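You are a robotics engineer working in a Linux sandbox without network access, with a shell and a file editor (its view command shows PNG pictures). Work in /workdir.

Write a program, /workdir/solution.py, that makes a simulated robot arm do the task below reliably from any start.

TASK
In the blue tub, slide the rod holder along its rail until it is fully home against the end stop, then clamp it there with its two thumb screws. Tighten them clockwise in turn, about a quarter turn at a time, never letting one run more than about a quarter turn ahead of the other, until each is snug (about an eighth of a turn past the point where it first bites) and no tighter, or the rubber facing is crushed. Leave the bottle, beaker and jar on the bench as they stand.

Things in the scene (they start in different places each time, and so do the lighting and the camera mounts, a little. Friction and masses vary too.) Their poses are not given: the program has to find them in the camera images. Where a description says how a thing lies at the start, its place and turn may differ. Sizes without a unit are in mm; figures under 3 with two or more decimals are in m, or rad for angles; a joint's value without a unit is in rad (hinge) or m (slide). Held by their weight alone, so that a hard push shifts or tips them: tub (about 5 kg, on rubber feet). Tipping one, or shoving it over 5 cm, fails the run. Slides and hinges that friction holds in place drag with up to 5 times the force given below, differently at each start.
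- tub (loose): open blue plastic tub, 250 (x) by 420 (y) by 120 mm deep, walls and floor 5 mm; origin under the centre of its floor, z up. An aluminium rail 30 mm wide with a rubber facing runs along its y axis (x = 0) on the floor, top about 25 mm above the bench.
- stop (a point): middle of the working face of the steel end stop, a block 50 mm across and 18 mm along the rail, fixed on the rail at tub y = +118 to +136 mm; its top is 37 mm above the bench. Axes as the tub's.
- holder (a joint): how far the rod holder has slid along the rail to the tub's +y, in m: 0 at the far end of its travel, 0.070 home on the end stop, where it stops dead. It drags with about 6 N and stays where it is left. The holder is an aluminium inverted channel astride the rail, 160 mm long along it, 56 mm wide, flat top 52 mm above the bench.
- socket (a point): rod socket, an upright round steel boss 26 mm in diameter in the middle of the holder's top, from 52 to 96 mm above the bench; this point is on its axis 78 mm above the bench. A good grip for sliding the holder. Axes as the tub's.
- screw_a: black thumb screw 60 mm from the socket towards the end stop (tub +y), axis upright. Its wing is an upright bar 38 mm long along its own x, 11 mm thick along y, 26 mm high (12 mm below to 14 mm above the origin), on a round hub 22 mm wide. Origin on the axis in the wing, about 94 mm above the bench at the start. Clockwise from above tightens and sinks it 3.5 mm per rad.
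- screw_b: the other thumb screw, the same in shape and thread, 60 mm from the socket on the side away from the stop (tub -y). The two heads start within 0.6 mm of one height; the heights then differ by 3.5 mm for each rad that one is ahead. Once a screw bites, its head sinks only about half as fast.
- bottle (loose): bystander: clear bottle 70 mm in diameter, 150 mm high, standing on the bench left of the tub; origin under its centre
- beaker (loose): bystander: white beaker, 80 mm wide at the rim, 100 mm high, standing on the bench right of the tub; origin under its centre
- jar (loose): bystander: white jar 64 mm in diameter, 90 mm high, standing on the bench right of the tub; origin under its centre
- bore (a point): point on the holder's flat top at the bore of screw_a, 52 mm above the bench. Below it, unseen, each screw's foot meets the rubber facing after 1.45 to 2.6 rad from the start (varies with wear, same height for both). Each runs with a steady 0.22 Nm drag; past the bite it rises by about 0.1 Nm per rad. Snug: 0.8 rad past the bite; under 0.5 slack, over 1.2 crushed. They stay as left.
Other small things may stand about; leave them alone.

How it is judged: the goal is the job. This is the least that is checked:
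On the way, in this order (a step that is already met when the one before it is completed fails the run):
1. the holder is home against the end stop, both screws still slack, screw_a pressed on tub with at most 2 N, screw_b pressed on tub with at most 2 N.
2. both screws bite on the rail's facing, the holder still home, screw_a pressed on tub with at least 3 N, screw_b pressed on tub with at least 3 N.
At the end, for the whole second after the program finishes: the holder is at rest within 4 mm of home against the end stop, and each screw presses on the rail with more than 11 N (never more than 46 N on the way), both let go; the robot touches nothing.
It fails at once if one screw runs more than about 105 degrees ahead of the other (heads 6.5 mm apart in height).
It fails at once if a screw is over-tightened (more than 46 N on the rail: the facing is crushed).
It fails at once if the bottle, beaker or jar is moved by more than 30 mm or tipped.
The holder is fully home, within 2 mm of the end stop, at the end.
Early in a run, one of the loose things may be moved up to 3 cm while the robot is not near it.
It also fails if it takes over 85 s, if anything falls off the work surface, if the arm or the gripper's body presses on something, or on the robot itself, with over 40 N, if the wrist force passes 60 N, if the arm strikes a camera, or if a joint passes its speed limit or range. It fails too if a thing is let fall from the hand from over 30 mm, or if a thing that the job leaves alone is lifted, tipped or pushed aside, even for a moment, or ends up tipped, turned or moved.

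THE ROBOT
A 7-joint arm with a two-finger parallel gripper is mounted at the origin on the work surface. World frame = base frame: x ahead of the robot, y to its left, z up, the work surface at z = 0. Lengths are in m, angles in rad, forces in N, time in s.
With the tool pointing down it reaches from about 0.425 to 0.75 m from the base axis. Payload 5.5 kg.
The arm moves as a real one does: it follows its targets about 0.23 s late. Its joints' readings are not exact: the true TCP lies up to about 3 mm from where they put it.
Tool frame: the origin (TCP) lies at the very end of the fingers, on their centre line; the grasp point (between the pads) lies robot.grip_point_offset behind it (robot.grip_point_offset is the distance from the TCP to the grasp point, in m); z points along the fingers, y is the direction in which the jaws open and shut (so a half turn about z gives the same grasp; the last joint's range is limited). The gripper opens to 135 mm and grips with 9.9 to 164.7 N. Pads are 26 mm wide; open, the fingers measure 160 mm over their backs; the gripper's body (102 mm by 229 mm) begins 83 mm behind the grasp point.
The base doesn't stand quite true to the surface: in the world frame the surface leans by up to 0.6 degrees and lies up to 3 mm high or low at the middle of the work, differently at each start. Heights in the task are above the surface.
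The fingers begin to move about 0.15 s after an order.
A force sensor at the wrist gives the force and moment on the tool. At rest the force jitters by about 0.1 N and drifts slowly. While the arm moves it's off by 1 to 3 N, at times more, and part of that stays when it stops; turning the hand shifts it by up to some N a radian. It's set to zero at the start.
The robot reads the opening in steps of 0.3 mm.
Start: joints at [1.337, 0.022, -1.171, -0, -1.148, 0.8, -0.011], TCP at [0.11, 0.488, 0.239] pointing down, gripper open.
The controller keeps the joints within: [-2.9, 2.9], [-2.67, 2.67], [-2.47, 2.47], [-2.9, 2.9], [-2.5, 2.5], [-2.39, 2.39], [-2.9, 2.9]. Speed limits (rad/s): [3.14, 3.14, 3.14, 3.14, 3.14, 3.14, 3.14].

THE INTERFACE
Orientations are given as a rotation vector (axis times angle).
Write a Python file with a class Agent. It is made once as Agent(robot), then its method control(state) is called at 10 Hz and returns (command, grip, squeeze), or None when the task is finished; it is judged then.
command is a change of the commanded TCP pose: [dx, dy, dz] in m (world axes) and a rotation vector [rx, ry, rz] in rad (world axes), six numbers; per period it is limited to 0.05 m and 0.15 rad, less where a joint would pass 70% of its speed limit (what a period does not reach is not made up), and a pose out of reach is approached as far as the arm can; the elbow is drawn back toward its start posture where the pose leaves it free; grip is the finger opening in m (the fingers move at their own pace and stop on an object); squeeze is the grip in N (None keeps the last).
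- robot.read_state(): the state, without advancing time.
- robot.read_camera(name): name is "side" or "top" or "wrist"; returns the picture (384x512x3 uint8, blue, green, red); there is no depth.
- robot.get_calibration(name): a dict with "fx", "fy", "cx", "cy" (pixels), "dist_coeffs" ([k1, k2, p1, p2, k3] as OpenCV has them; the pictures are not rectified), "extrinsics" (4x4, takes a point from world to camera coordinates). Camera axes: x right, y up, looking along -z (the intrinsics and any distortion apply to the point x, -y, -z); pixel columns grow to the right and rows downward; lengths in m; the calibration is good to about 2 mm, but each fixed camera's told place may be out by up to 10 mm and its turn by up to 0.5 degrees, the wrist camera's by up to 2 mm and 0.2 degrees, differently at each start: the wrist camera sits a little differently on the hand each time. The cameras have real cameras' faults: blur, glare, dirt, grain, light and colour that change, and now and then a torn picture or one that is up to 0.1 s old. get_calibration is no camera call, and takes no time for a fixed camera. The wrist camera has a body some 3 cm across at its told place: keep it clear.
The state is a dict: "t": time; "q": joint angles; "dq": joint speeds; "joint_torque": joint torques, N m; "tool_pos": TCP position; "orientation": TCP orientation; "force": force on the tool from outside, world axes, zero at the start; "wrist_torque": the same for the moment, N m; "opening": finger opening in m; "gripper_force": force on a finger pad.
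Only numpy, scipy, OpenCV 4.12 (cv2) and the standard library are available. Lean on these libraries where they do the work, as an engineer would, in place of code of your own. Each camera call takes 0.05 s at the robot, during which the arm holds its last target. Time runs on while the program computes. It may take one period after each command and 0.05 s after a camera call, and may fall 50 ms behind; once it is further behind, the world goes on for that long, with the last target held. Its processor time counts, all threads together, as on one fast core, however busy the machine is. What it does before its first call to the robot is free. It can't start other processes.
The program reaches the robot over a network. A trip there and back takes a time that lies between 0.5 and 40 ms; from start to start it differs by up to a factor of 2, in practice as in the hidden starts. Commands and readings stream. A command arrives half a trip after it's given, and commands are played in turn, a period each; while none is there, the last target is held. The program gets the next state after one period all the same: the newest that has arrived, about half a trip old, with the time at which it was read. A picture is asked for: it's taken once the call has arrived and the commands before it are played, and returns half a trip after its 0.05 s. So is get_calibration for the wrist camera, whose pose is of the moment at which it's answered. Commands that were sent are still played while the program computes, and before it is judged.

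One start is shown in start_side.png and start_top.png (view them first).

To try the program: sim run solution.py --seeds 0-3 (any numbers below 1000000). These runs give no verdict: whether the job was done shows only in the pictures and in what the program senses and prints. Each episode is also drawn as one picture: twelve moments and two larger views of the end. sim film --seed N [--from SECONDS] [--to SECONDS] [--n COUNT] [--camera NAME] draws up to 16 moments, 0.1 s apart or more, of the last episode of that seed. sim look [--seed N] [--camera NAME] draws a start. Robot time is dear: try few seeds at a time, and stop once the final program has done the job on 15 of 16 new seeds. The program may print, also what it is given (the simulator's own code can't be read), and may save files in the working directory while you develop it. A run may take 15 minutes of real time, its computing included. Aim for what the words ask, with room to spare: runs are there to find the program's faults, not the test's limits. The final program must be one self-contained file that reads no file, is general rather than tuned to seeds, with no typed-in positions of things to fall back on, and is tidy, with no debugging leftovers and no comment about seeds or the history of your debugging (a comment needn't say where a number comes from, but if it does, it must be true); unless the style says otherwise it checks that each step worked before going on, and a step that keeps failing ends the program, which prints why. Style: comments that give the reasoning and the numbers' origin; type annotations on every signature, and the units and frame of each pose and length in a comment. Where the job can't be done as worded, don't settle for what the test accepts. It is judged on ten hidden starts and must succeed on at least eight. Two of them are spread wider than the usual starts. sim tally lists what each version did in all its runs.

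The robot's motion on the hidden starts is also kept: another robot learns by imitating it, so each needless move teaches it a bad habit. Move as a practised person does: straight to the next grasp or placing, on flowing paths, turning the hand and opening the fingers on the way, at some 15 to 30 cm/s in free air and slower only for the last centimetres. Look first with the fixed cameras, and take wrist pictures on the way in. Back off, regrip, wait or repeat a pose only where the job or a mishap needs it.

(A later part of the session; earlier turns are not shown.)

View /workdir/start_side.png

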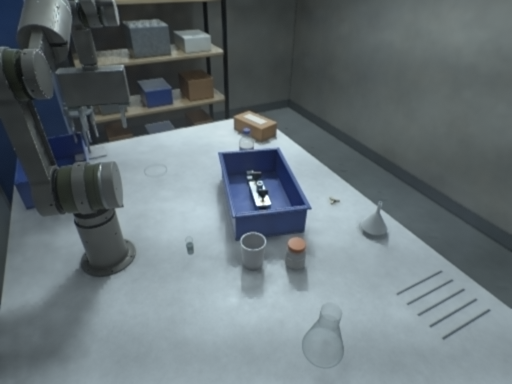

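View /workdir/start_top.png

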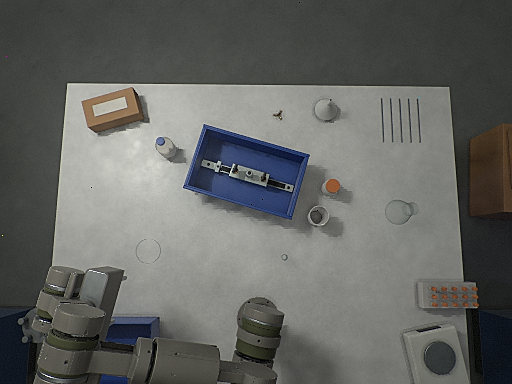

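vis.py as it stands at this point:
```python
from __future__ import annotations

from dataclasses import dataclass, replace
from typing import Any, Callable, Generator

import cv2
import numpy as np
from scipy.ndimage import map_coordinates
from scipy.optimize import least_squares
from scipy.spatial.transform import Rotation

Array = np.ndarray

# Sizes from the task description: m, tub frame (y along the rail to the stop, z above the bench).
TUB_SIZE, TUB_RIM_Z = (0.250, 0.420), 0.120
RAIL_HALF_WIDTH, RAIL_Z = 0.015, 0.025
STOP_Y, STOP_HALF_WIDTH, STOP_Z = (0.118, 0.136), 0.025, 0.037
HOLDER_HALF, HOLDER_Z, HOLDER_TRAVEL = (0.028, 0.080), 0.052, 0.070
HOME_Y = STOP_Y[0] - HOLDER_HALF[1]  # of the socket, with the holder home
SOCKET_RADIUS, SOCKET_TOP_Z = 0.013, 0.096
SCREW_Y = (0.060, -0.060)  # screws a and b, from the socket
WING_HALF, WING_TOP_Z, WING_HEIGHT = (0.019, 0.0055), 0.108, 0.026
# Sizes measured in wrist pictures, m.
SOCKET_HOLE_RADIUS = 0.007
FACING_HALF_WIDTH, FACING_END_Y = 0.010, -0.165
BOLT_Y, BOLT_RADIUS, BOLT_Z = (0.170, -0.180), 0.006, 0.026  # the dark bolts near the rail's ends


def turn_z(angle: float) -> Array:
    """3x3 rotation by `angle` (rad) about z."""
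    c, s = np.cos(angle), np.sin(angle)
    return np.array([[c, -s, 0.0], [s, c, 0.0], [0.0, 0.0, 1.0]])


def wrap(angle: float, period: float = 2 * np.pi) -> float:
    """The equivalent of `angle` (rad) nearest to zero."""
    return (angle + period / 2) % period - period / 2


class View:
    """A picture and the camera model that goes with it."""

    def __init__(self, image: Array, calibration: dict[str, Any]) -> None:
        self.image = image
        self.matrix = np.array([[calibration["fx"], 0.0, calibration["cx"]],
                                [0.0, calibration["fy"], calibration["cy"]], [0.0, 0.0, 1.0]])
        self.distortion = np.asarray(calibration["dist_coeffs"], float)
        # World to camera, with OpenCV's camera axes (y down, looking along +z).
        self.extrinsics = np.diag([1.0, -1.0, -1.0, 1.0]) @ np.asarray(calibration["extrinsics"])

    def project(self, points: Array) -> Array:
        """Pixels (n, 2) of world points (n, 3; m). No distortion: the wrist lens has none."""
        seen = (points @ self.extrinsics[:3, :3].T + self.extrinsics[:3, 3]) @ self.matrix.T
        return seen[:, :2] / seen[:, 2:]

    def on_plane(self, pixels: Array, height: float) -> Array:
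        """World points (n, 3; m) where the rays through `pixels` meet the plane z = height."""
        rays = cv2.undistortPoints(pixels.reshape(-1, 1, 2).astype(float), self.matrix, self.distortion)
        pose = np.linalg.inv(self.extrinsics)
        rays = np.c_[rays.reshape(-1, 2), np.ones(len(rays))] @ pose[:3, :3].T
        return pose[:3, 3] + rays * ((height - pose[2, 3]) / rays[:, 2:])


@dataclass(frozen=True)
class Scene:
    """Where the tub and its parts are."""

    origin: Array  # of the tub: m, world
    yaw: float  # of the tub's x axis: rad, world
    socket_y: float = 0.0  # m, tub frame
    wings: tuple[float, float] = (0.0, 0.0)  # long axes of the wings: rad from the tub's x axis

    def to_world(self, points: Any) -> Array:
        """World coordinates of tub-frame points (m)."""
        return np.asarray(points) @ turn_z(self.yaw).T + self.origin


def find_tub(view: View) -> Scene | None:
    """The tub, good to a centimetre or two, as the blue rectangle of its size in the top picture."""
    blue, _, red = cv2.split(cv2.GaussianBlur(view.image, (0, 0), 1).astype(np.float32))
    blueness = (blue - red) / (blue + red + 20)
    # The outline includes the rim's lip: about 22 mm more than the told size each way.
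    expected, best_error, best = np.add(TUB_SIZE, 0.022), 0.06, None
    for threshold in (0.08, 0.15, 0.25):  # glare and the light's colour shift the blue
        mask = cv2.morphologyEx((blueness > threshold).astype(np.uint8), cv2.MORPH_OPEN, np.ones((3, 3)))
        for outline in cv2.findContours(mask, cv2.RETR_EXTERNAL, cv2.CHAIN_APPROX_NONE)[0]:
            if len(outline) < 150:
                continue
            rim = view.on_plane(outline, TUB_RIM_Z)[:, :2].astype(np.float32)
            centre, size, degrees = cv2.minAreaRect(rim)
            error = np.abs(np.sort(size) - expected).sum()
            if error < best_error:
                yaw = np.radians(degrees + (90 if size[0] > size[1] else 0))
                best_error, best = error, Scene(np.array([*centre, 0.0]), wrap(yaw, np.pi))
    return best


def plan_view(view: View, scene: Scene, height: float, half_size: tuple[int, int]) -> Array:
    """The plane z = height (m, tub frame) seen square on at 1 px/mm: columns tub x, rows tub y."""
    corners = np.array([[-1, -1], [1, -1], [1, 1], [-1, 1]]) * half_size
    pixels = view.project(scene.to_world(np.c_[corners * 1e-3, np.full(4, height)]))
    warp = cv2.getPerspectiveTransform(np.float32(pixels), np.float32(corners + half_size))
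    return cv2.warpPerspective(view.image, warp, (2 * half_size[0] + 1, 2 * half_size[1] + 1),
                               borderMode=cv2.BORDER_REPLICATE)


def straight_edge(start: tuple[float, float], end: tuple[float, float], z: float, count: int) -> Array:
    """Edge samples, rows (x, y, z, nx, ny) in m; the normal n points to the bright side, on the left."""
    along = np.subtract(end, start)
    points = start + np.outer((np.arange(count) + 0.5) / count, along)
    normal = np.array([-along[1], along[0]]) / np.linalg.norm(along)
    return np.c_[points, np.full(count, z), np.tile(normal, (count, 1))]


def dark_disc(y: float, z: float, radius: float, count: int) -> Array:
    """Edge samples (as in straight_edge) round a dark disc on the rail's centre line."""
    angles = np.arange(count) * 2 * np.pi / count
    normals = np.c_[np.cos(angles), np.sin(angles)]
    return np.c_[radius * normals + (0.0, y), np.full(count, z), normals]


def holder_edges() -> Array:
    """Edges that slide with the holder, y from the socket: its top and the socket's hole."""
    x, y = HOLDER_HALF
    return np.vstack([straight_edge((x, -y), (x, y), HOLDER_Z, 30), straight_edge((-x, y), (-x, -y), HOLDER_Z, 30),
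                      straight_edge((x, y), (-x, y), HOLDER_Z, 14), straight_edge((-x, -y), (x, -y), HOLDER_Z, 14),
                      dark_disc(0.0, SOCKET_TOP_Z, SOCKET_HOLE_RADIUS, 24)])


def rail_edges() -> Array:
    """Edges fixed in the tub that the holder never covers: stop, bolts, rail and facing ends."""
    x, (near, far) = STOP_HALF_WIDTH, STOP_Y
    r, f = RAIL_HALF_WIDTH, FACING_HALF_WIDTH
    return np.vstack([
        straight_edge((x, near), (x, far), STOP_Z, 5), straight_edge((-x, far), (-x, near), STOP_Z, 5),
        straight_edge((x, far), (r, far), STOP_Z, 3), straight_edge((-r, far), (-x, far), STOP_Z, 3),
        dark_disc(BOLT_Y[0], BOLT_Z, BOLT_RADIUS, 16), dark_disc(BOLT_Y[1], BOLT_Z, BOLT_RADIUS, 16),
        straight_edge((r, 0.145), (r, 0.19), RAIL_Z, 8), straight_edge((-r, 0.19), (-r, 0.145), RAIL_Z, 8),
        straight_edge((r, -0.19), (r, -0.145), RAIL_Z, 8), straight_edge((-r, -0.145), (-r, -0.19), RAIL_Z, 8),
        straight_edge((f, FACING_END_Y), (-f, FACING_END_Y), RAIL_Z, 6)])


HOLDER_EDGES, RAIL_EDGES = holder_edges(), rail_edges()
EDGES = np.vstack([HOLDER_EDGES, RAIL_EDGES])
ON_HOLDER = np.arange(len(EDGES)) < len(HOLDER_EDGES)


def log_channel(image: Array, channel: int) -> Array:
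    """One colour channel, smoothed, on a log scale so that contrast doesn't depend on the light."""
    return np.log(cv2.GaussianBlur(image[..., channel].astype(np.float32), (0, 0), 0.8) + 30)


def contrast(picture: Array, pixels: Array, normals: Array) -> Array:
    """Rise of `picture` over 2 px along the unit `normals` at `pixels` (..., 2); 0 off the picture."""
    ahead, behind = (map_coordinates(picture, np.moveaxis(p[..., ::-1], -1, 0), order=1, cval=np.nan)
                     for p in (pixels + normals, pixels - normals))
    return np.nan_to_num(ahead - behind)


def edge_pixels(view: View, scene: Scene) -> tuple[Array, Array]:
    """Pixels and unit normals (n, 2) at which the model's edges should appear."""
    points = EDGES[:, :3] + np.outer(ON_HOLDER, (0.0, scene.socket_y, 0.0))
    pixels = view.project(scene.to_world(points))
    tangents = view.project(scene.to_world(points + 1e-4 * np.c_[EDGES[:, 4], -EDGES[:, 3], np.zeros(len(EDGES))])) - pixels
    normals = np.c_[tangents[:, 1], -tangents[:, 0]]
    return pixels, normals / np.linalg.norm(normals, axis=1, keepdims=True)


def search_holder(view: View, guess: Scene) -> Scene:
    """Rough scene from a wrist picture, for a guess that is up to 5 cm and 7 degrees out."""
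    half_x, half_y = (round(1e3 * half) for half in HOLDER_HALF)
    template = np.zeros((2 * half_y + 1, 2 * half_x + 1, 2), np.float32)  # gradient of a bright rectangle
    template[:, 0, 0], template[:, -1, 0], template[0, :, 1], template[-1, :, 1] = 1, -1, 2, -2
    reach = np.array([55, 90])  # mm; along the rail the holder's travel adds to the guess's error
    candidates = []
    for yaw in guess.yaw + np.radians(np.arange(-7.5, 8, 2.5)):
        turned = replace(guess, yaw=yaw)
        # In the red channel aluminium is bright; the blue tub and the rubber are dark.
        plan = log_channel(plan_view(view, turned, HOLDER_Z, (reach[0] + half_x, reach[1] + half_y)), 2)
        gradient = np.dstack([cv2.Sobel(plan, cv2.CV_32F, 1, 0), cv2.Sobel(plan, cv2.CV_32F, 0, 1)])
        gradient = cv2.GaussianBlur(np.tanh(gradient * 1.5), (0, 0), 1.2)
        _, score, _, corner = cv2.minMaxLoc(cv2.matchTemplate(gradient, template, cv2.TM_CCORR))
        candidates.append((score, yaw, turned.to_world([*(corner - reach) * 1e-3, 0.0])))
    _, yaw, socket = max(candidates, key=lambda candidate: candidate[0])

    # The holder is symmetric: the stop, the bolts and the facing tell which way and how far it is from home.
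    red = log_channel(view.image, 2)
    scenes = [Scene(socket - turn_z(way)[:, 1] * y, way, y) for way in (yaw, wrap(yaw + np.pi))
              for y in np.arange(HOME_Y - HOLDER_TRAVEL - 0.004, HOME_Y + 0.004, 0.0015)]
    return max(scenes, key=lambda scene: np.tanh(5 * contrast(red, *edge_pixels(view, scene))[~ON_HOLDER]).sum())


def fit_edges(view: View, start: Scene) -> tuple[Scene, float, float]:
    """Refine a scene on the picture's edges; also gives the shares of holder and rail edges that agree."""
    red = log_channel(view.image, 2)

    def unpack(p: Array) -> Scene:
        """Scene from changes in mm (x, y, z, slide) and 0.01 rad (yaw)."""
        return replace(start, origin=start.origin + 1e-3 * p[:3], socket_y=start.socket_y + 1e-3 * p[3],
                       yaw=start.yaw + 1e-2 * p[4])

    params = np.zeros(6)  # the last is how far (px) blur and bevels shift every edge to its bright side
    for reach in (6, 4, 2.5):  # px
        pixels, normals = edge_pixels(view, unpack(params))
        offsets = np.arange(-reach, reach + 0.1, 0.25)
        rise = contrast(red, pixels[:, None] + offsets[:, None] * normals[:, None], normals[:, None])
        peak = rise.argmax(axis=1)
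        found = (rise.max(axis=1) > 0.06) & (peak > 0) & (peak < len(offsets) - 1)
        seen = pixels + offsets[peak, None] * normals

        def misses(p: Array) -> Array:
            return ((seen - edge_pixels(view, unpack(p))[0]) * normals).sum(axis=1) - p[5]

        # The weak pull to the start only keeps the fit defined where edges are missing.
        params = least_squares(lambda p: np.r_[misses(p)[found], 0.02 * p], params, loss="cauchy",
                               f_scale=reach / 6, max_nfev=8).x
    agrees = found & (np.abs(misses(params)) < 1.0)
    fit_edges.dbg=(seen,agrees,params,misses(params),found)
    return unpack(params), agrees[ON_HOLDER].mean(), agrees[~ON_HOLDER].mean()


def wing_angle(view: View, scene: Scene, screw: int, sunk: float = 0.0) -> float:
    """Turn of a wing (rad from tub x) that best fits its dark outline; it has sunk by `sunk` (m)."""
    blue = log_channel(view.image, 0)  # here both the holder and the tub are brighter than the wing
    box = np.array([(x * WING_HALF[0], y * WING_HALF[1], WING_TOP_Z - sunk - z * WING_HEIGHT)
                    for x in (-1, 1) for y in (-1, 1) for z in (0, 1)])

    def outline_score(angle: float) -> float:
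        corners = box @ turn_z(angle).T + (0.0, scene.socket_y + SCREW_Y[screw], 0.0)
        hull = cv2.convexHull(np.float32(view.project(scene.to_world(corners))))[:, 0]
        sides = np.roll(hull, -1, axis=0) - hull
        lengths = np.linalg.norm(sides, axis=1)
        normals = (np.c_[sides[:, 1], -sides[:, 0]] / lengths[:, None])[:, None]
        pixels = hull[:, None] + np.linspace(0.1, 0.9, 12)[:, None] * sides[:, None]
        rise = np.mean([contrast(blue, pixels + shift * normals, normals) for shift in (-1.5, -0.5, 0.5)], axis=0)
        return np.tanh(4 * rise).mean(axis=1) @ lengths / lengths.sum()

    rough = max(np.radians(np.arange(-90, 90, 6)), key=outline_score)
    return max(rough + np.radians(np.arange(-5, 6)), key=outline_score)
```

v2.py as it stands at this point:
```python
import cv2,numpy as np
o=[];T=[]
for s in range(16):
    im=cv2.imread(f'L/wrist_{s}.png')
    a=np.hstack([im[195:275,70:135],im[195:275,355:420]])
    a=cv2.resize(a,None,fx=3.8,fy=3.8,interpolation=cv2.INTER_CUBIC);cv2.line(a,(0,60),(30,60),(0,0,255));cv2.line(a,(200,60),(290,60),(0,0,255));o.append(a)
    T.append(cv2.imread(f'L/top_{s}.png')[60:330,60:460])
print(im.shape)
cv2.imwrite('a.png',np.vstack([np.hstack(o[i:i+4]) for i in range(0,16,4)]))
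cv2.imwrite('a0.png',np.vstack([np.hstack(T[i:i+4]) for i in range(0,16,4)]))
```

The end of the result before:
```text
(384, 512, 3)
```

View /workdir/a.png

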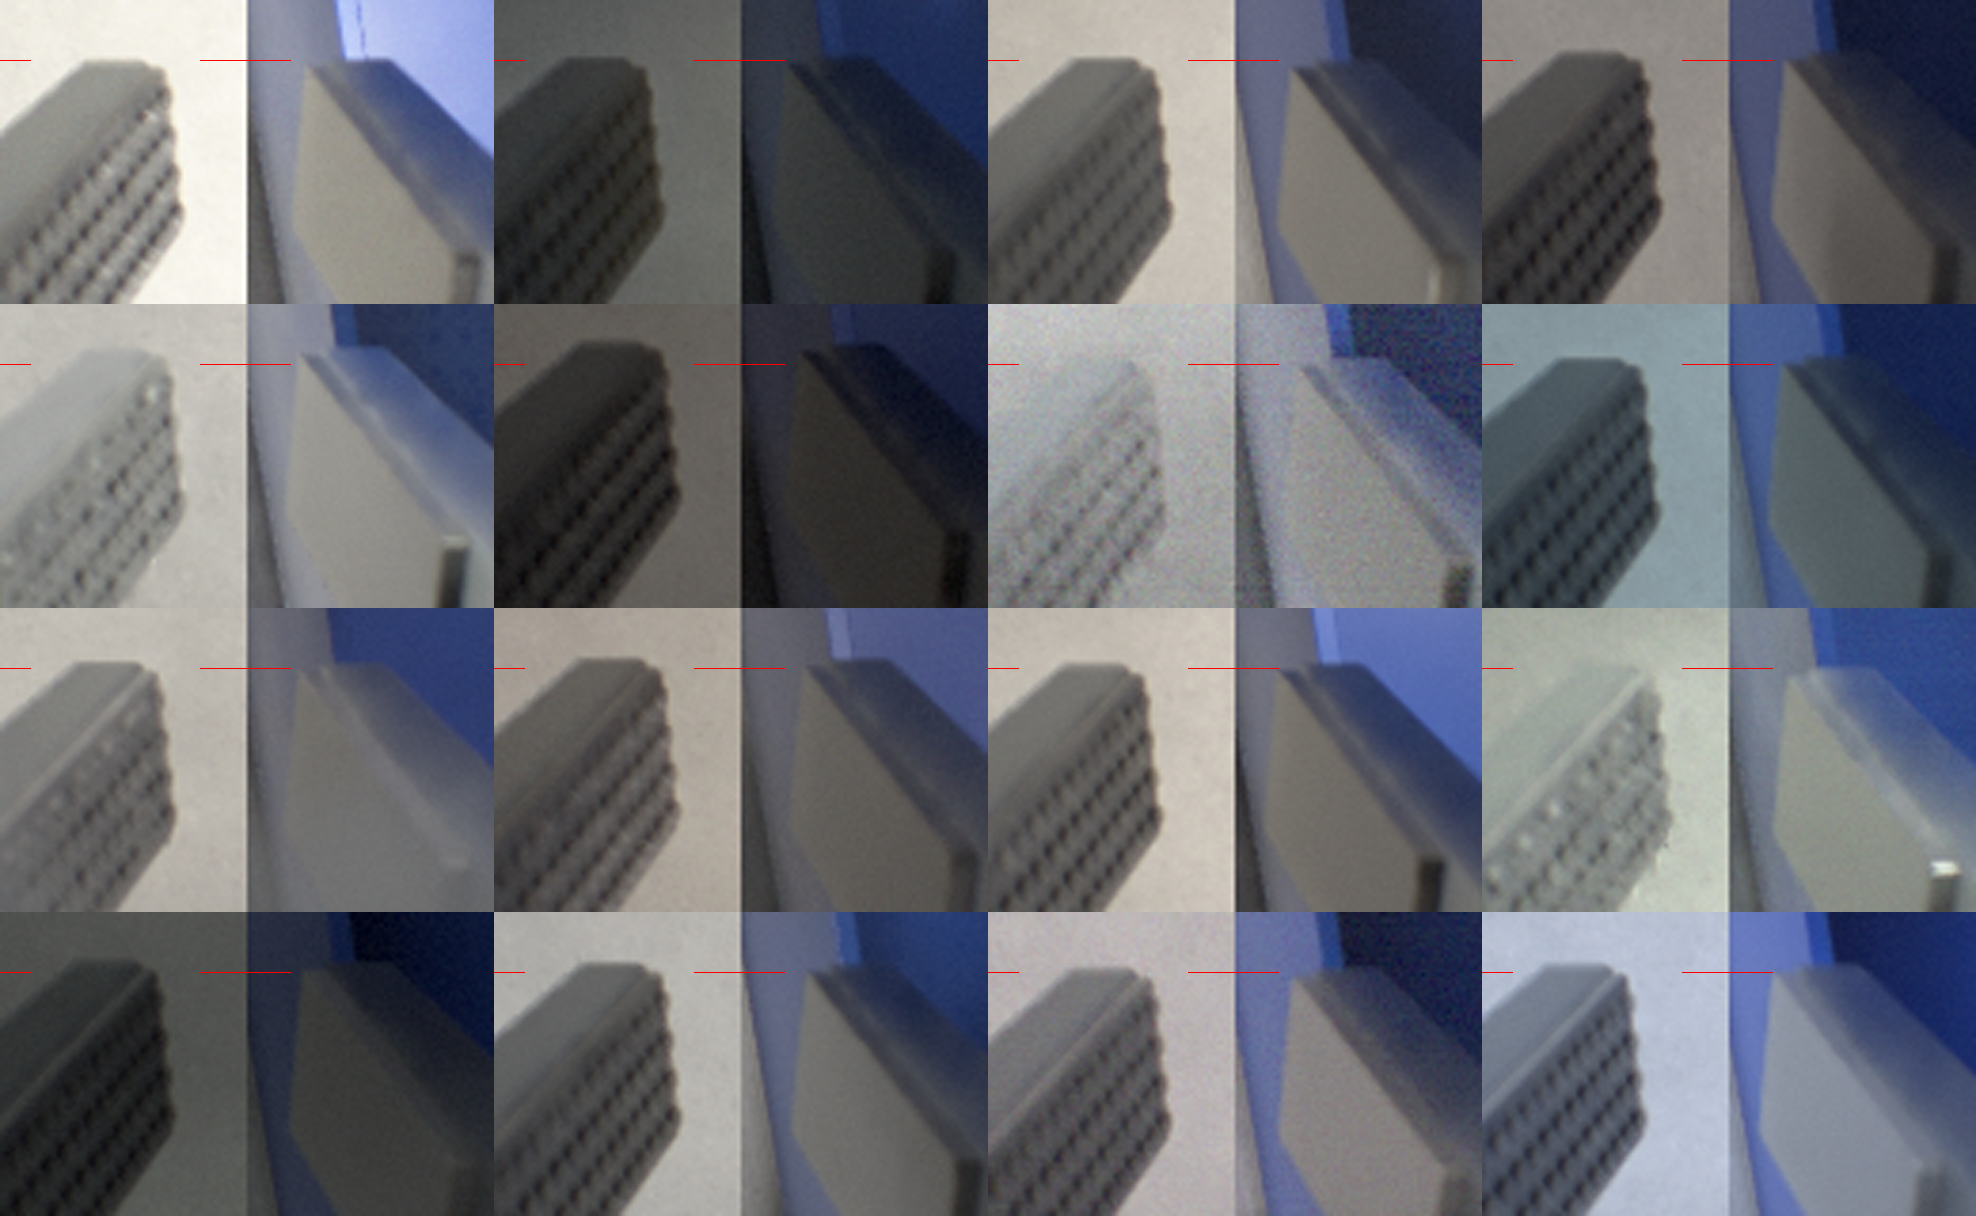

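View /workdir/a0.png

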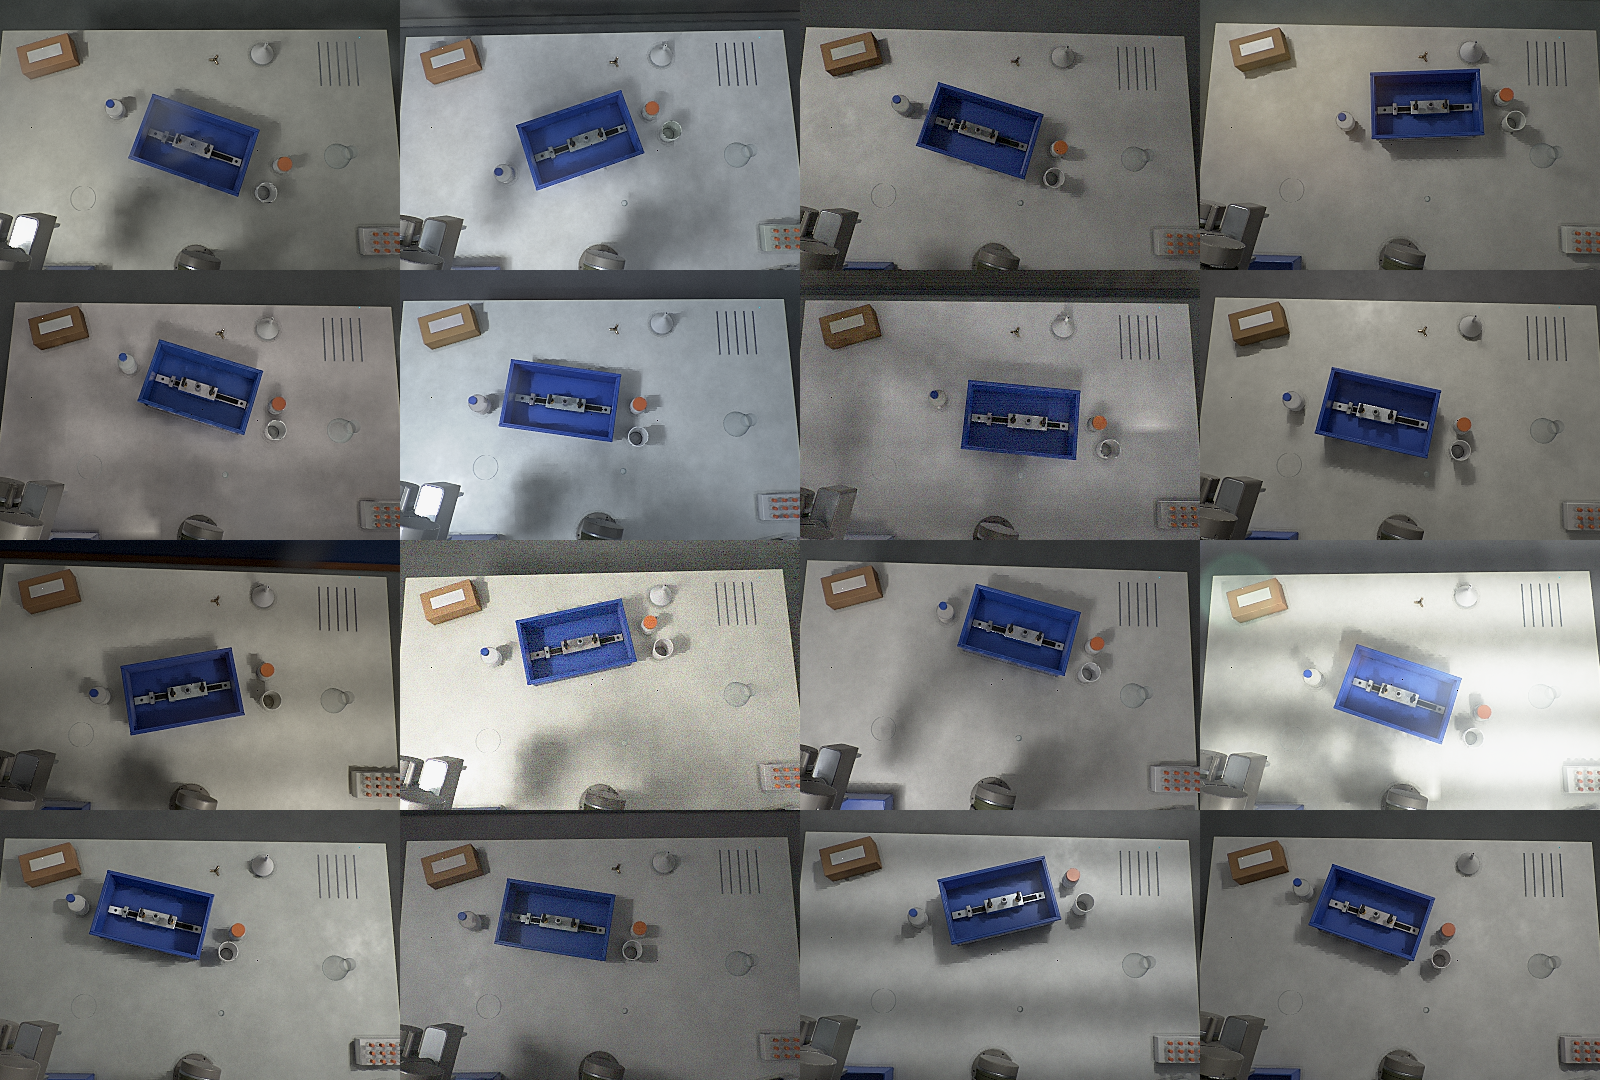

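```bash
cd /workdir; python3 - <<'E'
v=open('vis.py').read()
v=v.replace("    fit_edges.dbg=(seen,agrees,params,misses(params),found)\n","")
v=v.replace("from typing import Any, Callable, Generator","from typing import Any, Generator, Iterator")
v=v.replace("    wings: tuple[float, float] = (0.0, 0.0)  # long axes of the wings: rad from the tub's x axis\n","")
v=v.replace('''        return np.asarray(points) @ turn_z(self.yaw).T + self.origin
''','''        return np.asarray(points) @ turn_z(self.yaw).T + self.origin

    @property
    def rail(self) -> Array:
        """Unit vector along the rail towards the stop, world."""
        return turn_z(self.yaw)[:, 1]

    def on_holder(self, y: float, z: float) -> Array:
        """World point (m) on the centre line, `y` from the socket and `z` above the bench."""
        return self.to_world([0.0, self.socket_y + y, z])
''')
v=v.replace('Array = np.ndarray\n','''Array = np.ndarray
State = dict[str, Any]
Steps = Generator[None, None, Any]  # a job that yields once per control period

PERIOD = 0.1  # s
''')
v=v.replace('''  # the dark bolts near the rail's ends
''','''  # the dark bolts near the rail's ends
# The fingers, m, tool frame: half the pad's width, and the span of the flat tip outside the pad's face.
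FINGER_HALF_WIDTH, FINGERTIP_SPAN = 0.013, (0.0045, 0.0105)

# Heights of the TCP above the bench, m.
LOOK_Z = 0.150  # from here the wrist camera sees the whole rail
CLEAR_Z = WING_TOP_Z + 0.014  # for passing over the wings
PUSH_Z = 0.074  # pad on the upper half of the socket; gripper body well above the tub's rim
GRIP_Z = WING_TOP_Z - WING_HEIGHT + 0.005  # pads on the wing, clear of the wider hub below it

# The screws; angles in rad.
PITCH, PITCH_BITTEN = 0.0035, 0.0020  # m/rad, free and (about half) after the bite
BITES = np.arange(1.25, 2.81, 0.02)  # the told 1.45 to 2.6, widened for the uncertain start angle
SNUG = 0.78  # past the bite: the told "eighth of a turn"
SNUG_TOLERANCE = 0.08  # a shortfall this small is not worth another grip
STROKE = np.pi / 2
MAX_LEAD = 1.38  # plus the 0.17 that the heads may differ by at the start makes a quarter turn
WRIST_LIMIT = 2.72  # of the last joint, short of its 2.9


class Mishap(Exception):
    """A step did not work; the message says what was wrong."""
''')
head='''"""Slide the rod holder home, then tighten its two thumb screws in turn until they are snug.

The top camera finds the tub; wrist pictures taken on the way in locate the holder and the wings.
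A finger pushes the socket until the wrist feels the end stop. Each screw's bite is found as the
kink in its torque against angle, and the screw is left an eighth of a turn past it.

Units are m, rad, N and s. A hand pose is (x, y, z, yaw) of the TCP in the world frame with the
fingers pointing down; at yaw 0 the jaws open along world y and the wrist camera is on the -x side.
"""
'''
body='''

def fingertip_evidence(view: View, tool: Array, opening: float, shifts: Array) -> Array:
    """How strong an edge lies at the fingertips if these are moved by each of `shifts` (m, tool x).

    `tool` is the TCP's 4x4 pose in the world, `opening` the jaws' in m.
    """
    across = opening / 2 + np.linspace(*FINGERTIP_SPAN, 8)
    tips = np.array([(FINGER_HALF_WIDTH + shift, side * y, 0.0)
                     for shift in shifts for side in (-1, 1) for y in across])
    pixels = view.project(tips @ tool[:3, :3].T + tool[:3, 3]).reshape(len(shifts), 2, len(across), 2)
    rises = [contrast(log_channel(view.image, channel), pixels, np.array([0.0, 1.0])).mean(axis=2)
             for channel in range(3)]
    strength = np.linalg.norm(rises, axis=0)  # either polarity: the background varies
    return (strength / (strength.max(axis=0) + 0.05)).sum(axis=1)


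def tool_matrix(state: State) -> Array:
    """The TCP's pose in the world as a 4x4 matrix (m)."""
    pose = np.eye(4)
    pose[:3, :3], pose[:3, 3] = Rotation.from_rotvec(state["orientation"]).as_matrix(), state["tool_pos"]
    return pose


class WristCamera:
    """Takes wrist pictures, and corrects the camera's told mounting from where it sees the fingertips.

    Only tool x needs this: an error there puts the hand off the screw's axis along the wing, and
    turning would then drag the holder off the stop. Tool y is found by touch.
    """

    SHIFTS = np.arange(-0.006, 0.0031, 0.0001)  # m, tool x; on average the tips are seen 2 mm towards -x

    def __init__(self, robot: Any) -> None:
        self.robot = robot
        self.calibration = robot.get_calibration("wrist")
        self.told_mount = self.calibration["extrinsics"] @ tool_matrix(robot.read_state())  # tool to camera
        self.evidence = -0.5 * ((self.SHIFTS + 0.002) / 0.003) ** 2

    def look(self, fingers_free: bool = True) -> View:
        """A picture with its pose; it adds to the calibration if the fingers are still and in the clear."""
        before = self.robot.read_state()
        image = self.robot.read_camera("wrist")
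        after = self.robot.read_state()
        tool = tool_matrix(after)
        tool[:3, 3] = (before["tool_pos"] + after["tool_pos"]) / 2  # the exposure falls between the two

        def view(shift: float) -> View:
            moved = np.eye(4)
            moved[0, 3] = shift
            return View(image, {**self.calibration, "extrinsics": self.told_mount @ moved @ np.linalg.inv(tool)})

        if fingers_free:
            self.evidence += fingertip_evidence(view(0.0), tool, after["opening"], self.SHIFTS)
        return view(self.SHIFTS[self.evidence.argmax()])


class Hand:
    """Moves the hand by adding up smooth, overlapping glides, so that one flows into the next."""

    SPEED, TURN_RATE = 0.30, 1.45  # m/s, rad/s; a command may turn 0.15 rad per period

    def __init__(self, state: State) -> None:
        self.state = state
        self.pose = np.zeros(4)  # as read
        self.sense(state)
        self.goal = self.pose.copy()  # where the glides under way will end
        self.glides: list[list[Array]] = []  # the steps that each has still to make
        self.unsent = np.zeros(4)
        self.opening, self.squeeze = state["opening"], 40.0
        self.force_zero = np.zeros(3)

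    def sense(self, state: State) -> None:
        """Take in a new reading; the yaw is kept continuous."""
        self.state = state
        x_axis = tool_matrix(state)[:3, 0]
        yaw = self.pose[3] + wrap(np.arctan2(-x_axis[1], -x_axis[0]) - self.pose[3])
        self.pose = np.r_[state["tool_pos"], yaw]

    @property
    def force(self) -> Array:
        """Force on the hand since the last tare: N, world."""
        return self.state["force"] - self.force_zero

    def tare(self) -> None:
        self.force_zero = self.state["force"]

    def command(self) -> tuple[Array, float, float]:
        """This period's command; what exceeds the robot's limits is kept for the next."""
        self.unsent += sum(glide.pop(0) for glide in self.glides)
        self.glides = [glide for glide in self.glides if glide]
        step = np.clip(self.unsent, [-0.035, -0.035, -0.035, -0.149], [0.035, 0.035, 0.035, 0.149])
        self.unsent -= step
        return np.r_[step[:3], 0.0, 0.0, step[3]], self.opening, self.squeeze

    @staticmethod
    def progress(seconds: float, ramp: float) -> Array:
        """Share of a glide done at each period, speeding up and slowing down over `ramp` seconds."""
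        count = max(1, round(seconds / PERIOD))
        times = (np.arange(count) + 0.5) * PERIOD
        speeds = np.sin(np.pi / 2 * np.minimum(1.0, np.minimum(times, times[::-1]) / ramp))
        return np.r_[0.0, np.cumsum(speeds)] / speeds.sum()

    def follow(self, path: Array) -> None:
        """Add a glide through `path`: a pose per period, relative to its first."""
        self.glides.append(list(np.diff(path, axis=0)))
        self.goal = self.goal + path[-1] - path[0]

    def nudge(self, shift: Array, turn: float = 0.0) -> None:
        """Move by `shift` (m, world) and `turn` (rad) in this period."""
        self.follow(np.array([np.zeros(4), [*shift, turn]]))

    def glide_over(self, point: Array, yaw: float, seconds: float = 0.4) -> float:
        """Glide level to above `point` (m, world), turning to `yaw`; returns the time it will take."""
        change = np.r_[point[:2] - self.goal[:2], 0.0, yaw - self.goal[3]]
        seconds = max(seconds, 0.3 + max(np.linalg.norm(change[:2]) / 0.2, abs(change[3]) / self.TURN_RATE))
        self.follow(np.outer(self.progress(seconds, 0.35), change))
        return seconds

    def glide_to_height(self, z: float, seconds: float) -> None:
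        """Glide straight up or down to world height `z` (m)."""
        self.follow(np.outer(self.progress(seconds, seconds / 2), [0.0, 0.0, z - self.goal[2], 0.0]))

    def swing_over(self, point: Array, yaw: float) -> float:
        """As glide_over, but on an arc round the base: the chord could pass inside the arm's reach."""
        start, end = (np.array([np.hypot(*p[:2]), np.arctan2(p[1], p[0]), angle])
                      for p, angle in ((self.goal, self.goal[3]), (point, yaw)))
        length = np.hypot(end[0] - start[0], (end[1] - start[1]) * (end[0] + start[0]) / 2)
        seconds = 0.5 + max(length / self.SPEED, abs(end[2] - start[2]) / self.TURN_RATE)
        radius, bearing, angle = (start + np.outer(self.progress(seconds, 0.7), end - start)).T
        self.follow(np.c_[radius * np.cos(bearing), radius * np.sin(bearing), np.zeros_like(angle), angle])
        return seconds

    def halt(self) -> None:
        """Drop the glides under way and draw the target back to where the hand is."""
        self.goal = self.goal - sum(sum(glide) for glide in self.glides)
        self.glides = []
        self.nudge(self.pose[:3] - self.goal[:3])

    def descend_until(self, height: float, sideways: float) -> Steps:
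        """Wait until the hand is within `height` above its goal and `sideways` of it (m)."""
        overdue = 0
        while True:
            if np.linalg.norm(self.force) > 15.0:
                self.halt()
                raise Mishap("the fingers met something on the way down")
            error = self.pose - self.goal
            overdue = 0 if self.glides else overdue + 1
            # Joint friction can hold the hand a millimetre off for a while; that is tolerable.
            allowed = sideways + 0.0003 * max(0, overdue - 6)
            if error[2] < height and np.linalg.norm(error[:2]) < allowed and abs(error[3]) < 0.04:
                return
            if overdue > 15:
                raise Mishap("the hand does not reach its goal")
            yield

    def yield_to(self, force: Array) -> Array:
        """Shift (m, world) for this period that eases `force` (N, world) while holding a fixed thing.

        The contact is stiff (tens of N/mm), so 0.2 mm/s per N is as fast as the arm's lag allows.
        Sideways the joints stick, so the target is kept within 1 mm of the hand against wind-up.
        """
        gain = 0.0002 * PERIOD
        sideways = gain * (force[:2] - np.clip(force[:2], -4.0, 4.0))
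        ahead = self.goal[:2] - self.pose[:2]
        sideways[(np.abs(ahead) > 0.001) & (ahead * sideways > 0)] = 0.0
        return np.r_[sideways, gain * force[2]]


class Screw:
    """One thumb screw: how far it has been turned, and what its torque says about the bite."""

    def __init__(self, name: str, y: float, heading: float) -> None:
        self.name, self.y = name, y  # y: m from the socket along the rail
        self.start_heading = heading  # of the wing's long axis: rad, world
        self.turned = 0.0  # rad clockwise
        self.strokes = 0
        self.samples: list[tuple[float, ...]] = []  # angle, torque, force x and y (world), stroke
        self.misfit = np.zeros(len(BITES))  # minus log likelihood of each bite angle
        self.slopes = np.zeros(len(BITES))  # Nm/rad past each

    def record(self, torque: float, force: Array) -> None:
        """Add a reading (Nm, N; world) taken while turning, and weigh every possible bite again."""
        # The thread turns an axial force into torque: PITCH Nm per N.
        self.samples.append((self.turned, torque + PITCH * force[2], force[0], force[1], self.strokes))
        angle, drag, force_x, force_y, stroke = np.array(self.samples).T
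        in_stroke = stroke[:, None] == np.unique(stroke)
        # Gaussian model: drag = steady + slope * (angle past the bite) + nuisances. Each column is
        # scaled by its prior spread. The steady part is unknown; for each stroke the sensor's
        # bias shifts (0.005 Nm) and side forces act on a small lever (1 mm).
        nuisances = np.c_[np.ones(len(angle)), 0.005 * in_stroke,
                          0.001 * in_stroke * force_x[:, None], 0.001 * in_stroke * force_y[:, None]]
        slope, slope_spread = 0.12, 0.03
        past = np.maximum(0.0, angle - BITES[:, None])
        # The sensor's noise is 0.005 Nm; a foot that is pressed hard on the rubber adds chatter.
        rise = drag - np.median(drag[angle <= max(BITES[0], angle[0])])
        noise = 0.006 + 0.12 * np.clip(rise - 0.03, 0.0, None)
        weights = np.linalg.inv(np.diag(noise ** 2) + nuisances @ nuisances.T)
        errors, ramps = drag - slope * past, slope_spread * past
        overlap, spread = (ramps @ weights * errors).sum(axis=1), 1 + (ramps @ weights * ramps).sum(axis=1)
        self.misfit = 0.5 * ((errors @ weights * errors).sum(axis=1) - overlap ** 2 / spread + np.log(spread))
        self.slopes = slope + slope_spread * overlap / spread

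    def bite(self, other: Screw) -> float:
        """Expected bite angle (rad). Both feet bite at one height, so within about 0.17 of each other."""
        own, theirs = (np.exp(screw.misfit.min() - screw.misfit) for screw in (self, other))
        alike = np.exp(-0.5 * ((BITES[:, None] - BITES) / 0.15) ** 2) + 1e-3
        return np.average(BITES, weights=own * (alike @ theirs))

    def to_go(self, other: Screw) -> float:
        """Turn (rad) still needed to be snug."""
        return self.bite(other) + SNUG - self.turned

    def sunk(self, other: Screw) -> float:
        """How far the head has gone down (m)."""
        free = min(self.turned, self.bite(other))
        return PITCH * free + PITCH_BITTEN * (self.turned - free)


def wait(seconds: float) -> Iterator[None]:
    """Let the glides under way run for a time."""
    for _ in range(round(seconds / PERIOD)):
        yield


class Agent:
    """Runs the job as one generator that is advanced once per control period."""

    ATTEMPTS = 3  # at each step
    scene: Scene

    def __init__(self, robot: Any) -> None:
        cv2.setNumThreads(1)
        self.robot = robot
        self.hand = Hand(robot.read_state())
        self.camera = WristCamera(robot)
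        self.screws: list[Screw] = []
        self.job = self.run()

    def control(self, state: State) -> tuple[Array, float, float] | None:
        self.hand.sense(state)
        try:
            next(self.job)
        except StopIteration:
            return None
        return self.hand.command()

    def run(self) -> Steps:
        try:
            yield from self.fly_in()
            yield from self.slide_home()
            yield from self.tighten()
        except Mishap as mishap:
            print(f"Stopped: {mishap}.")
        if self.hand.pose[2] < LOOK_Z:
            yield from self.lift(LOOK_Z + 0.02, 0.7)
            yield from wait(0.6)

    def fly_in(self) -> Steps:
        """Find the tub from above and swing over it, starting down on the last stretch."""
        self.camera.look()  # here the fingertips stand out best
        for _ in range(3 * self.ATTEMPTS):
            tub = find_tub(View(self.robot.read_camera("top"), self.robot.get_calibration("top")))
            if tub is not None:
                break
            yield
        else:
            raise Mishap("the top camera does not show the tub")
        self.scene = tub
        self.hand.opening = 0.046  # 10 mm to spare on each side of the socket
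        seconds = self.hand.swing_over(tub.origin, tub.yaw)
        yield from wait(seconds - 0.6)  # by now the bottle is well behind
        self.hand.glide_to_height(LOOK_Z, 1.6)
        yield from wait(0.7)

    def locate(self) -> Steps:
        """Update the scene from a wrist picture and return that; the work is spread over periods."""
        for _ in range(2 * self.ATTEMPTS):
            view = self.camera.look()
            yield
            rough = search_holder(view, self.scene)
            yield
            scene, holder_share, rail_share = fit_edges(view, rough)
            if holder_share > 0.5 and rail_share > 0.35 and abs(scene.origin[2]) < 0.02:
                self.scene = scene
                return view
        raise Mishap("the wrist camera does not show the holder")

    def yaw_for(self, heading: float, stroke: float = 0.0) -> float:
        """Nearest hand yaw in line with `heading` that leaves the wrist room to turn `stroke` clockwise."""
        hand = self.hand
        yaws = hand.goal[3] + wrap(heading - hand.goal[3], np.pi) + np.pi * np.array([0, 1, -1])
        # The last joint counts clockwise; it also makes up the base's swing to the other screw (0.3 at most).
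        wrists = hand.state["q"][6] + hand.pose[3] - yaws
        return yaws[np.maximum(0.0, np.maximum(wrists + stroke, -wrists) - (WRIST_LIMIT - 0.2)).argmin()]

    def lift(self, z: float, seconds: float) -> Steps:
        """Let go and start rising to `z` above the bench; returns when it is safe to move sideways."""
        self.hand.opening = max(self.hand.opening, 0.032)
        yield from wait(0.2)  # with the arm's own lag, enough for the fingers to come free
        self.hand.glide_to_height(self.scene.origin[2] + z, seconds)
        yield from wait(seconds - 0.1)

    def straddle_socket(self) -> Steps:
        """Home in on the socket with wrist pictures and lower a finger on each side of it."""
        hand = self.hand
        for picture in range(2 * self.ATTEMPTS):
            view = yield from self.locate()
            socket = self.scene.on_holder(0.0, PUSH_Z)
            off = np.linalg.norm(socket[:2] - hand.goal[:2])
            seconds = hand.glide_over(socket, self.yaw_for(self.scene.yaw))
            if picture > 0 and off < 0.006:  # two pictures agree, so the tub is not on the move
                break
            hand.glide_to_height(self.scene.origin[2] + CLEAR_Z, seconds + 0.6)
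            yield from wait(seconds)
        else:
            raise Mishap("the wrist pictures of the holder do not agree")
        hand.tare()
        hand.glide_to_height(socket[2], 0.7)
        yield
        self.screws = [Screw("ab"[i], y, self.scene.yaw + wing_angle(view, self.scene, i))
                       for i, y in enumerate(SCREW_Y)]
        yield from hand.descend_until(0.010, 0.004)

    def push_to_stop(self) -> Steps:
        """Push the socket along the rail with the rear finger until the holder stops dead.

        The jaws stay 2 mm clear on the other side: with a firm grip, half a millimetre of height
        error loads the wrist with tens of newtons.
        """
        hand, scene = self.hand, self.scene
        hand.opening, hand.squeeze = 2 * SOCKET_RADIUS + 0.003, 80.0
        slack = hand.opening / 2 - SOCKET_RADIUS
        start, home = (scene.to_world([0.0, y + slack, 0.0]) @ scene.rail for y in (scene.socket_y, HOME_Y))
        speed, drags = 0.0, []
        while True:
            place, target = hand.pose[:3] @ scene.rail, hand.goal[:3] @ scene.rail
            push = -hand.force @ scene.rail
            if start + 0.003 < place < home - 0.004:
                drags.append(push)
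            drag = np.median(drags[-5:]) if drags else 30.0  # 30 N is the most it may drag
            if place > home - 0.004 and push > drag + 6.0:
                break
            if push > 40.0 or place > home + 0.005 or target > home + 0.02:
                hand.halt()
                raise Mishap("the holder did not stop where the end stop is")
            speed = min(speed + 0.02, np.clip(4.0 * (home - target), 0.010, 0.08))
            hand.nudge(scene.rail * speed * PERIOD + (0.0, 0.0, hand.yield_to(hand.force)[2] * (push > 3.0)))
            yield
        hand.halt()
        socket = place - hand.state["opening"] / 2 + SOCKET_RADIUS  # along the rail, by touch
        hand.opening = 0.042
        yield
        return socket

    def slide_home(self) -> Steps:
        """Slide the holder against the stop, and fix the screws' places from there."""
        for attempt in range(self.ATTEMPTS):
            try:
                yield from self.straddle_socket()
                touched = yield from self.push_to_stop()
                break
            except Mishap as mishap:
                if attempt == self.ATTEMPTS - 1:
                    raise
                print(f"Trying the slide again: {mishap}.")
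                self.hand.opening = 0.046
                yield from self.lift(LOOK_Z, 0.8)
                yield from wait(0.4)
        # With the hand close and still, a picture gives the best height and place across the rail.
        scene = replace(self.scene, socket_y=HOME_Y)
        close, holder_share, _ = fit_edges(self.camera.look(fingers_free=False), scene)
        if holder_share > 0.45:
            scene = replace(close, yaw=scene.yaw, socket_y=HOME_Y,
                            origin=close.on_holder(0.0, 0.0) - HOME_Y * scene.rail)
        self.scene = replace(scene, origin=scene.origin + (touched - scene.on_holder(0.0, 0.0) @ scene.rail) * scene.rail)

    def grip_wing(self, screw: Screw, other: Screw, stroke: float) -> Steps:
        """Hop over to a wing, turning the hand on the way, and close on it."""
        hand = self.hand
        yield from self.lift(CLEAR_Z, 0.5)
        wing = self.scene.on_holder(screw.y, GRIP_Z - screw.sunk(other))
        seconds = hand.glide_over(wing, self.yaw_for(screw.start_heading - screw.turned, stroke))
        yield from wait(seconds - 0.1)
        hand.opening = 0.032
        hand.glide_to_height(wing[2], 0.5)
        hand.tare()
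        yield from hand.descend_until(0.0022, 0.001)
        hand.opening, hand.squeeze = 0.0, 40.0  # good for 1 Nm across the 26 mm pads
        yield
        hand.tare()  # the hand is now still, and the fingers have not yet touched
        for _ in range(8):
            yield
            if hand.state["gripper_force"] > 0.7 * hand.squeeze and self.holds_wing():
                return
        raise Mishap(f"the fingers did not close on the wing of screw {screw.name}")

    def holds_wing(self) -> bool:
        return abs(self.hand.state["opening"] - 2 * WING_HALF[1]) < 0.002

    def turn(self, screw: Screw, other: Screw, stroke: float) -> Steps:
        """Turn the held screw clockwise by `stroke` (rad), or less if it becomes snug, sinking with it."""
        hand = self.hand
        screw.strokes += 1
        start = screw.turned
        zero = hand.goal[3] + start  # the hand's yaw at which the screw would be unturned
        ordered, rate = start, 0.0
        for _ in range(50):
            previous, screw.turned = screw.turned, zero - hand.pose[3]
            torque = hand.state["wrist_torque"][2]
            if not self.holds_wing() or np.linalg.norm(hand.force) > 45.0:
                hand.halt()
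                raise Mishap(f"screw {screw.name} slipped or jammed")
            if screw.turned > start + 0.04 and screw.turned - previous > 0.02:  # it is really turning
                screw.record(torque, hand.force)
            hand.squeeze = float(np.clip(90.0 * torque, hand.squeeze, 140.0))  # over twice what the torque needs
            bite = screw.bite(other)
            left = min(start + stroke, bite + SNUG) - ordered
            if left < 0.01 and ordered - screw.turned < 0.05:
                screw.turned = ordered  # the lag runs out before the fingers open
                return
            # About ten readings per rad, and a gentle stop (2.5 rad/s2) so that the last ones still count.
            rate = min(rate + 0.35, 0.9, np.sqrt(5.0 * max(left, 0.0)), max(left, 0.0) / PERIOD)
            step = rate * PERIOD
            ordered += step
            sink = step * (PITCH if ordered < bite else PITCH_BITTEN)
            hand.nudge(hand.yield_to(hand.force) - (0.0, 0.0, sink), -step)
            yield
        raise Mishap(f"screw {screw.name} does not turn")

    def look_again(self) -> Steps:
        """After a failed grip: rise, and find the holder and the wings afresh."""
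        yield from self.lift(LOOK_Z, 0.8)
        self.hand.opening = 0.046
        yield from wait(self.hand.glide_over(self.scene.on_holder(0.0, 0.0), self.yaw_for(self.scene.yaw)) + 0.5)
        view = yield from self.locate()
        if self.scene.socket_y < HOME_Y - 0.003:
            raise Mishap("the holder has left the end stop")
        for i, screw in enumerate(self.screws):
            seen = self.scene.yaw + wing_angle(view, self.scene, i, screw.sunk(self.screws[1 - i]))
            screw.turned += wrap(screw.start_heading - screw.turned - seen, np.pi)
            yield

    def tighten(self) -> Steps:
        """Give the screws quarter turns in turn until both are snug."""
        screw, other = self.screws
        failures = 0
        while max(screw.to_go(other), other.to_go(screw)) > SNUG_TOLERANCE:
            stroke = min(STROKE, other.turned + MAX_LEAD - screw.turned)
            if screw.to_go(other) > SNUG_TOLERANCE and stroke > SNUG_TOLERANCE:
                stroke = min(stroke, screw.to_go(other) + 0.4)  # so as not to ask for needless wrist room
                try:
                    yield from self.grip_wing(screw, other, stroke)
                    yield from self.turn(screw, other, stroke)
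                except Mishap as mishap:
                    failures += 1
                    if failures == self.ATTEMPTS:
                        raise
                    print(f"Gripping again: {mishap}.")
                    yield from self.look_again()
                    continue
            elif other.to_go(screw) <= SNUG_TOLERANCE:
                raise Mishap(f"screw {screw.name} cannot be made snug without running too far ahead")
            screw, other = other, screw
        for screw, other in (self.screws, self.screws[::-1]):
            if screw.slopes[screw.misfit.argmin()] < 0.04:
                raise Mishap(f"the torque of screw {screw.name} shows no bite")
            bite = screw.bite(other)
            print(f"Screw {screw.name} bit at {bite:.2f} rad and is left {screw.turned - bite:.2f} rad past that.")
'''
open('solution.py','w').write(head+v+body)
E
cat > tail.py <<'E'


import pickle, os
_Base=Agent
class Agent(_Base):
    def __init__(s,robot):
        s.D={'log':[],'pics':[],'fits':[]}
        super().__init__(robot)
        look=s.camera.look
        def l(*a,**k):
            v=look(*a,**k);st=robot.read_state()
            s.D['pics'].append((v.image,dict(s.camera.calibration,extrinsics=np.diag([1.,-1,-1,1])@v.extrinsics),st,s.camera.SHIFTS[s.camera.evidence.argmax()]));return v
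        s.camera.look=l
        global fit_edges
        f=fit_edges
        def fe(v,sc):
            r=f(v,sc);q=r[0];s.D['fits'].append((len(s.D['pics'])-1,q))
            print('fit t=%.1f'%s.hand.state['t'],(q.on_holder(0,0)*1e3).round(1),'yaw %.4f y %.1f  %.2f %.2f shift %.1f'%(q.yaw,q.socket_y*1e3,r[1],r[2],s.D['pics'][-1][3]*1e3));return r
        fit_edges=fe
    def run(s):
        yield from super().run()
        print('done t=%.1f'%s.hand.state['t'],'wings',[round(np.degrees(x.start_heading-s.scene.yaw)) for x in s.screws],'slopes',[round(x.slopes[x.misfit.argmin()],3) for x in s.screws],'strokes',[x.strokes for x in s.screws],'socket',(s.scene.on_holder(0,0)*1e3).round(1))
        s.D['screws']=[(x.samples,x.turned,x.bite(o)) for x,o in (s.screws,s.screws[::-1])] if s.screws else []
        if CHECK:
            yield from wait(s.hand.glide_over(s.scene.on_holder(-.02,0),s.scene.yaw)+.7)
            fit_edges(s.camera.look(False),s.scene)
        n='/workdir/d/r_%s_%03d_%03d.pkl'%(TAG,s.scene.origin[0]*1e3,s.scene.origin[1]*1e3+500);print(n)
        pickle.dump(s.D,open(n,'wb'))
    def control(s,st):
        r=super().control(st)
        g=s.job;tag=''
        while g is not None and hasattr(g,'gi_code'):
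            if g.gi_code.co_name not in('wait',):tag=g.gi_code.co_name
            g=g.gi_yieldfrom
        h=s.hand;c=h.goal-sum(sum(x) for x in h.glides)-h.unsent
        s.D['log'].append((st,c,tag[:6],getattr(s,'scene',None)))
        return r
E
cat > mk.sh <<'E'
(cat solution.py; echo "TAG='$1'; CHECK=${2:-1}"; cat tail.py) > dev.py
E
cat > v2.py <<'E'
import pickle,time
from solution import *
D=pickle.load(open('d/start0.pkl','rb'));cal=D['wrist'][1];st=D['st'];S=WristCamera.SHIFTS
for s in range(16):
    v=View(cv2.imread(f'L/wrist_{s}.png'),cal);t=time.time()
    e=fingertip_evidence(v,tool_matrix(st),st['opening'],S);t=time.time()-t
    tub=find_tub(View(cv2.imread(f'L/top_{s}.png'),D['top'][1]))
    far=np.abs(S-S[e.argmax()])>.0012
    print(s,'%.1f %.2f %.2f'%(S[e.argmax()]*1e3,e.max(),e[far].max()),'%.3f'%t,tub)
E
python3 v2.py
```

```text
0 -3.0 1.67 0.70 0.007 Scene(origin=array([0.48018438, 0.00457308, 0.        ]), yaw=np.float64(-0.3467540934146225), socket_y=0.0)
1 -2.5 1.67 0.57 0.004 Scene(origin=array([0.49959648, 0.06109358, 0.        ]), yaw=np.float64(0.32250278260662935), socket_y=0.0)
2 -3.0 1.53 0.55 0.004 Scene(origin=array([0.53616166, 0.05808398, 0.        ]), yaw=np.float64(-0.3154868511623832), socket_y=0.0)
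3 -1.9 1.60 0.82 0.004 Scene(origin=array([ 0.63840771, -0.1235773 ,  0.        ]), yaw=np.float64(0.025631568944332495), socket_y=0.0)
4 -0.2 1.36 0.72 0.004 Scene(origin=array([ 0.58811551, -0.02025317,  0.        ]), yaw=np.float64(-0.3174848877702159), socket_y=0.0)
5 0.3 1.72 0.74 0.004 Scene(origin=array([0.53717792, 0.13408495, 0.        ]), yaw=np.float64(-0.1520688950885054), socket_y=0.0)
6 -1.5 1.30 0.51 0.004 Scene(origin=array([ 0.45769024, -0.09838237,  0.        ]), yaw=np.float64(-0.10920358628897198), socket_y=0.0)
7 -2.0 1.64 0.52 0.005 Scene(origin=array([0.48785374, 0.06521274, 0.        ]), yaw=np.float64(-0.2275580603995646), socket_y=0.0)
8 -2.0 1.65 0.54 0.005 Scene(origin=array([0.45647991, 0.05327117, 0.        ]), yaw=np.float64(0.1665802601312656), socket_y=0.0)
9 -1.5 1.74 0.55 0.006 Scene(origin=array([0.64952582, 0.076397  , 0.        ]), yaw=np.float64(0.2094252456827308), socket_y=0.0)
10 -2.1 1.75 0.77 0.006 Scene(origin=array([ 0.69548446, -0.09503062,  0.        ]), yaw=np.float64(-0.2906290387056387), socket_y=0.0)
11 -2.5 1.25 0.53 0.006 Scene(origin=array([ 0.4449113 , -0.00864813,  0.        ]), yaw=np.float64(-0.3266304492696568), socket_y=0.0)
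12 -1.3 1.65 0.72 0.005 Scene(origin=array([0.63787055, 0.1673151 , 0.        ]), yaw=np.float64(-0.24715160232955036), socket_y=0.0)
13 -1.9 1.61 0.69 0.005 Scene(origin=array([0.61941439, 0.15556398, 0.        ]), yaw=np.float64(-0.16549588751441213), socket_y=0.0)
14 -2.1 1.56 0.89 0.006 Scene(origin=array([ 0.69521493, -0.01414198,  0.        ]), yaw=np.float64(0.21990047358017817), socket_y=0.0)
15 -1.5 1.58 0.96 0.005 Scene(origin=array([0.64746189, 0.0917508 , 0.        ]), yaw=np.float64(-0.3461475584763569), socket_y=0.0)
```

```bash
cd /workdir; sh mk.sh a; sim run dev.py --seeds 5; sim run dev.py --seeds 11
```

```text
seed 5: ran (30.72 s)
  peaks (forces smoothed over 0.04 s; joint_speed as a share of its limit): {'wrist_N': 19.21, 'joint_speed': 0.52}
  printed:
    fit t=2.9 [524.2 124.9  -4.6] yaw -0.1576 y -14.8  0.84 0.91 shift 0.3
    fit t=3.5 [524.  125.9  -4.6] yaw -0.1487 y -15.1  0.80 0.88 shift 0.3
    fit t=6.1 [532.1 178.5  -1.4] yaw -0.1417 y 37.5  0.62 0.42 shift 0.3
    Screw a bit at 2.03 rad and is left 0.78 rad past that.
    Screw b bit at 2.12 rad and is left 0.82 rad past that.
    done t=28.2 wings [-2, -5] slopes [np.float64(0.119), np.float64(0.136)] strokes [2, 2] socket [532.  177.5  -1.4]
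    fit t=29.4 [531.8 178.6  -2.4] yaw -0.1504 y 37.4  0.71 0.81 shift 0.3
    /workdir/d/r_a_526_639.pkl
seed 5 drawn, picture: /workdir/pics/film_5_5.png
1 run
seed 11: ran (30.52 s)
  peaks (forces smoothed over 0.04 s; joint_speed as a share of its limit): {'wrist_N': 20.72, 'joint_speed': 0.51}
  printed:
    fit t=3.1 [442.1  11.   -6.7] yaw -0.3351 y -1.6  0.96 0.98 shift -2.5
    fit t=3.7 [443.1  12.6  -7.6] yaw -0.3280 y -1.6  0.79 0.95 shift -2.6
    fit t=6.0 [455.1  50.3  -5. ] yaw -0.3218 y 38.1  0.55 0.47 shift -2.6
    Screw a bit at 2.06 rad and is left 0.83 rad past that.
    Screw b bit at 2.02 rad and is left 0.80 rad past that.
    done t=28.0 wings [-3, -8] slopes [np.float64(0.096), np.float64(0.117)] strokes [2, 2] socket [454.7  49.   -5. ]
    fit t=29.2 [455.1  50.5  -5. ] yaw -0.3261 y 38.3  0.79 0.99 shift -2.6
    /workdir/d/r_a_442_513.pkl
seed 11 drawn, picture: /workdir/pics/film_6_11.png
1 run
```

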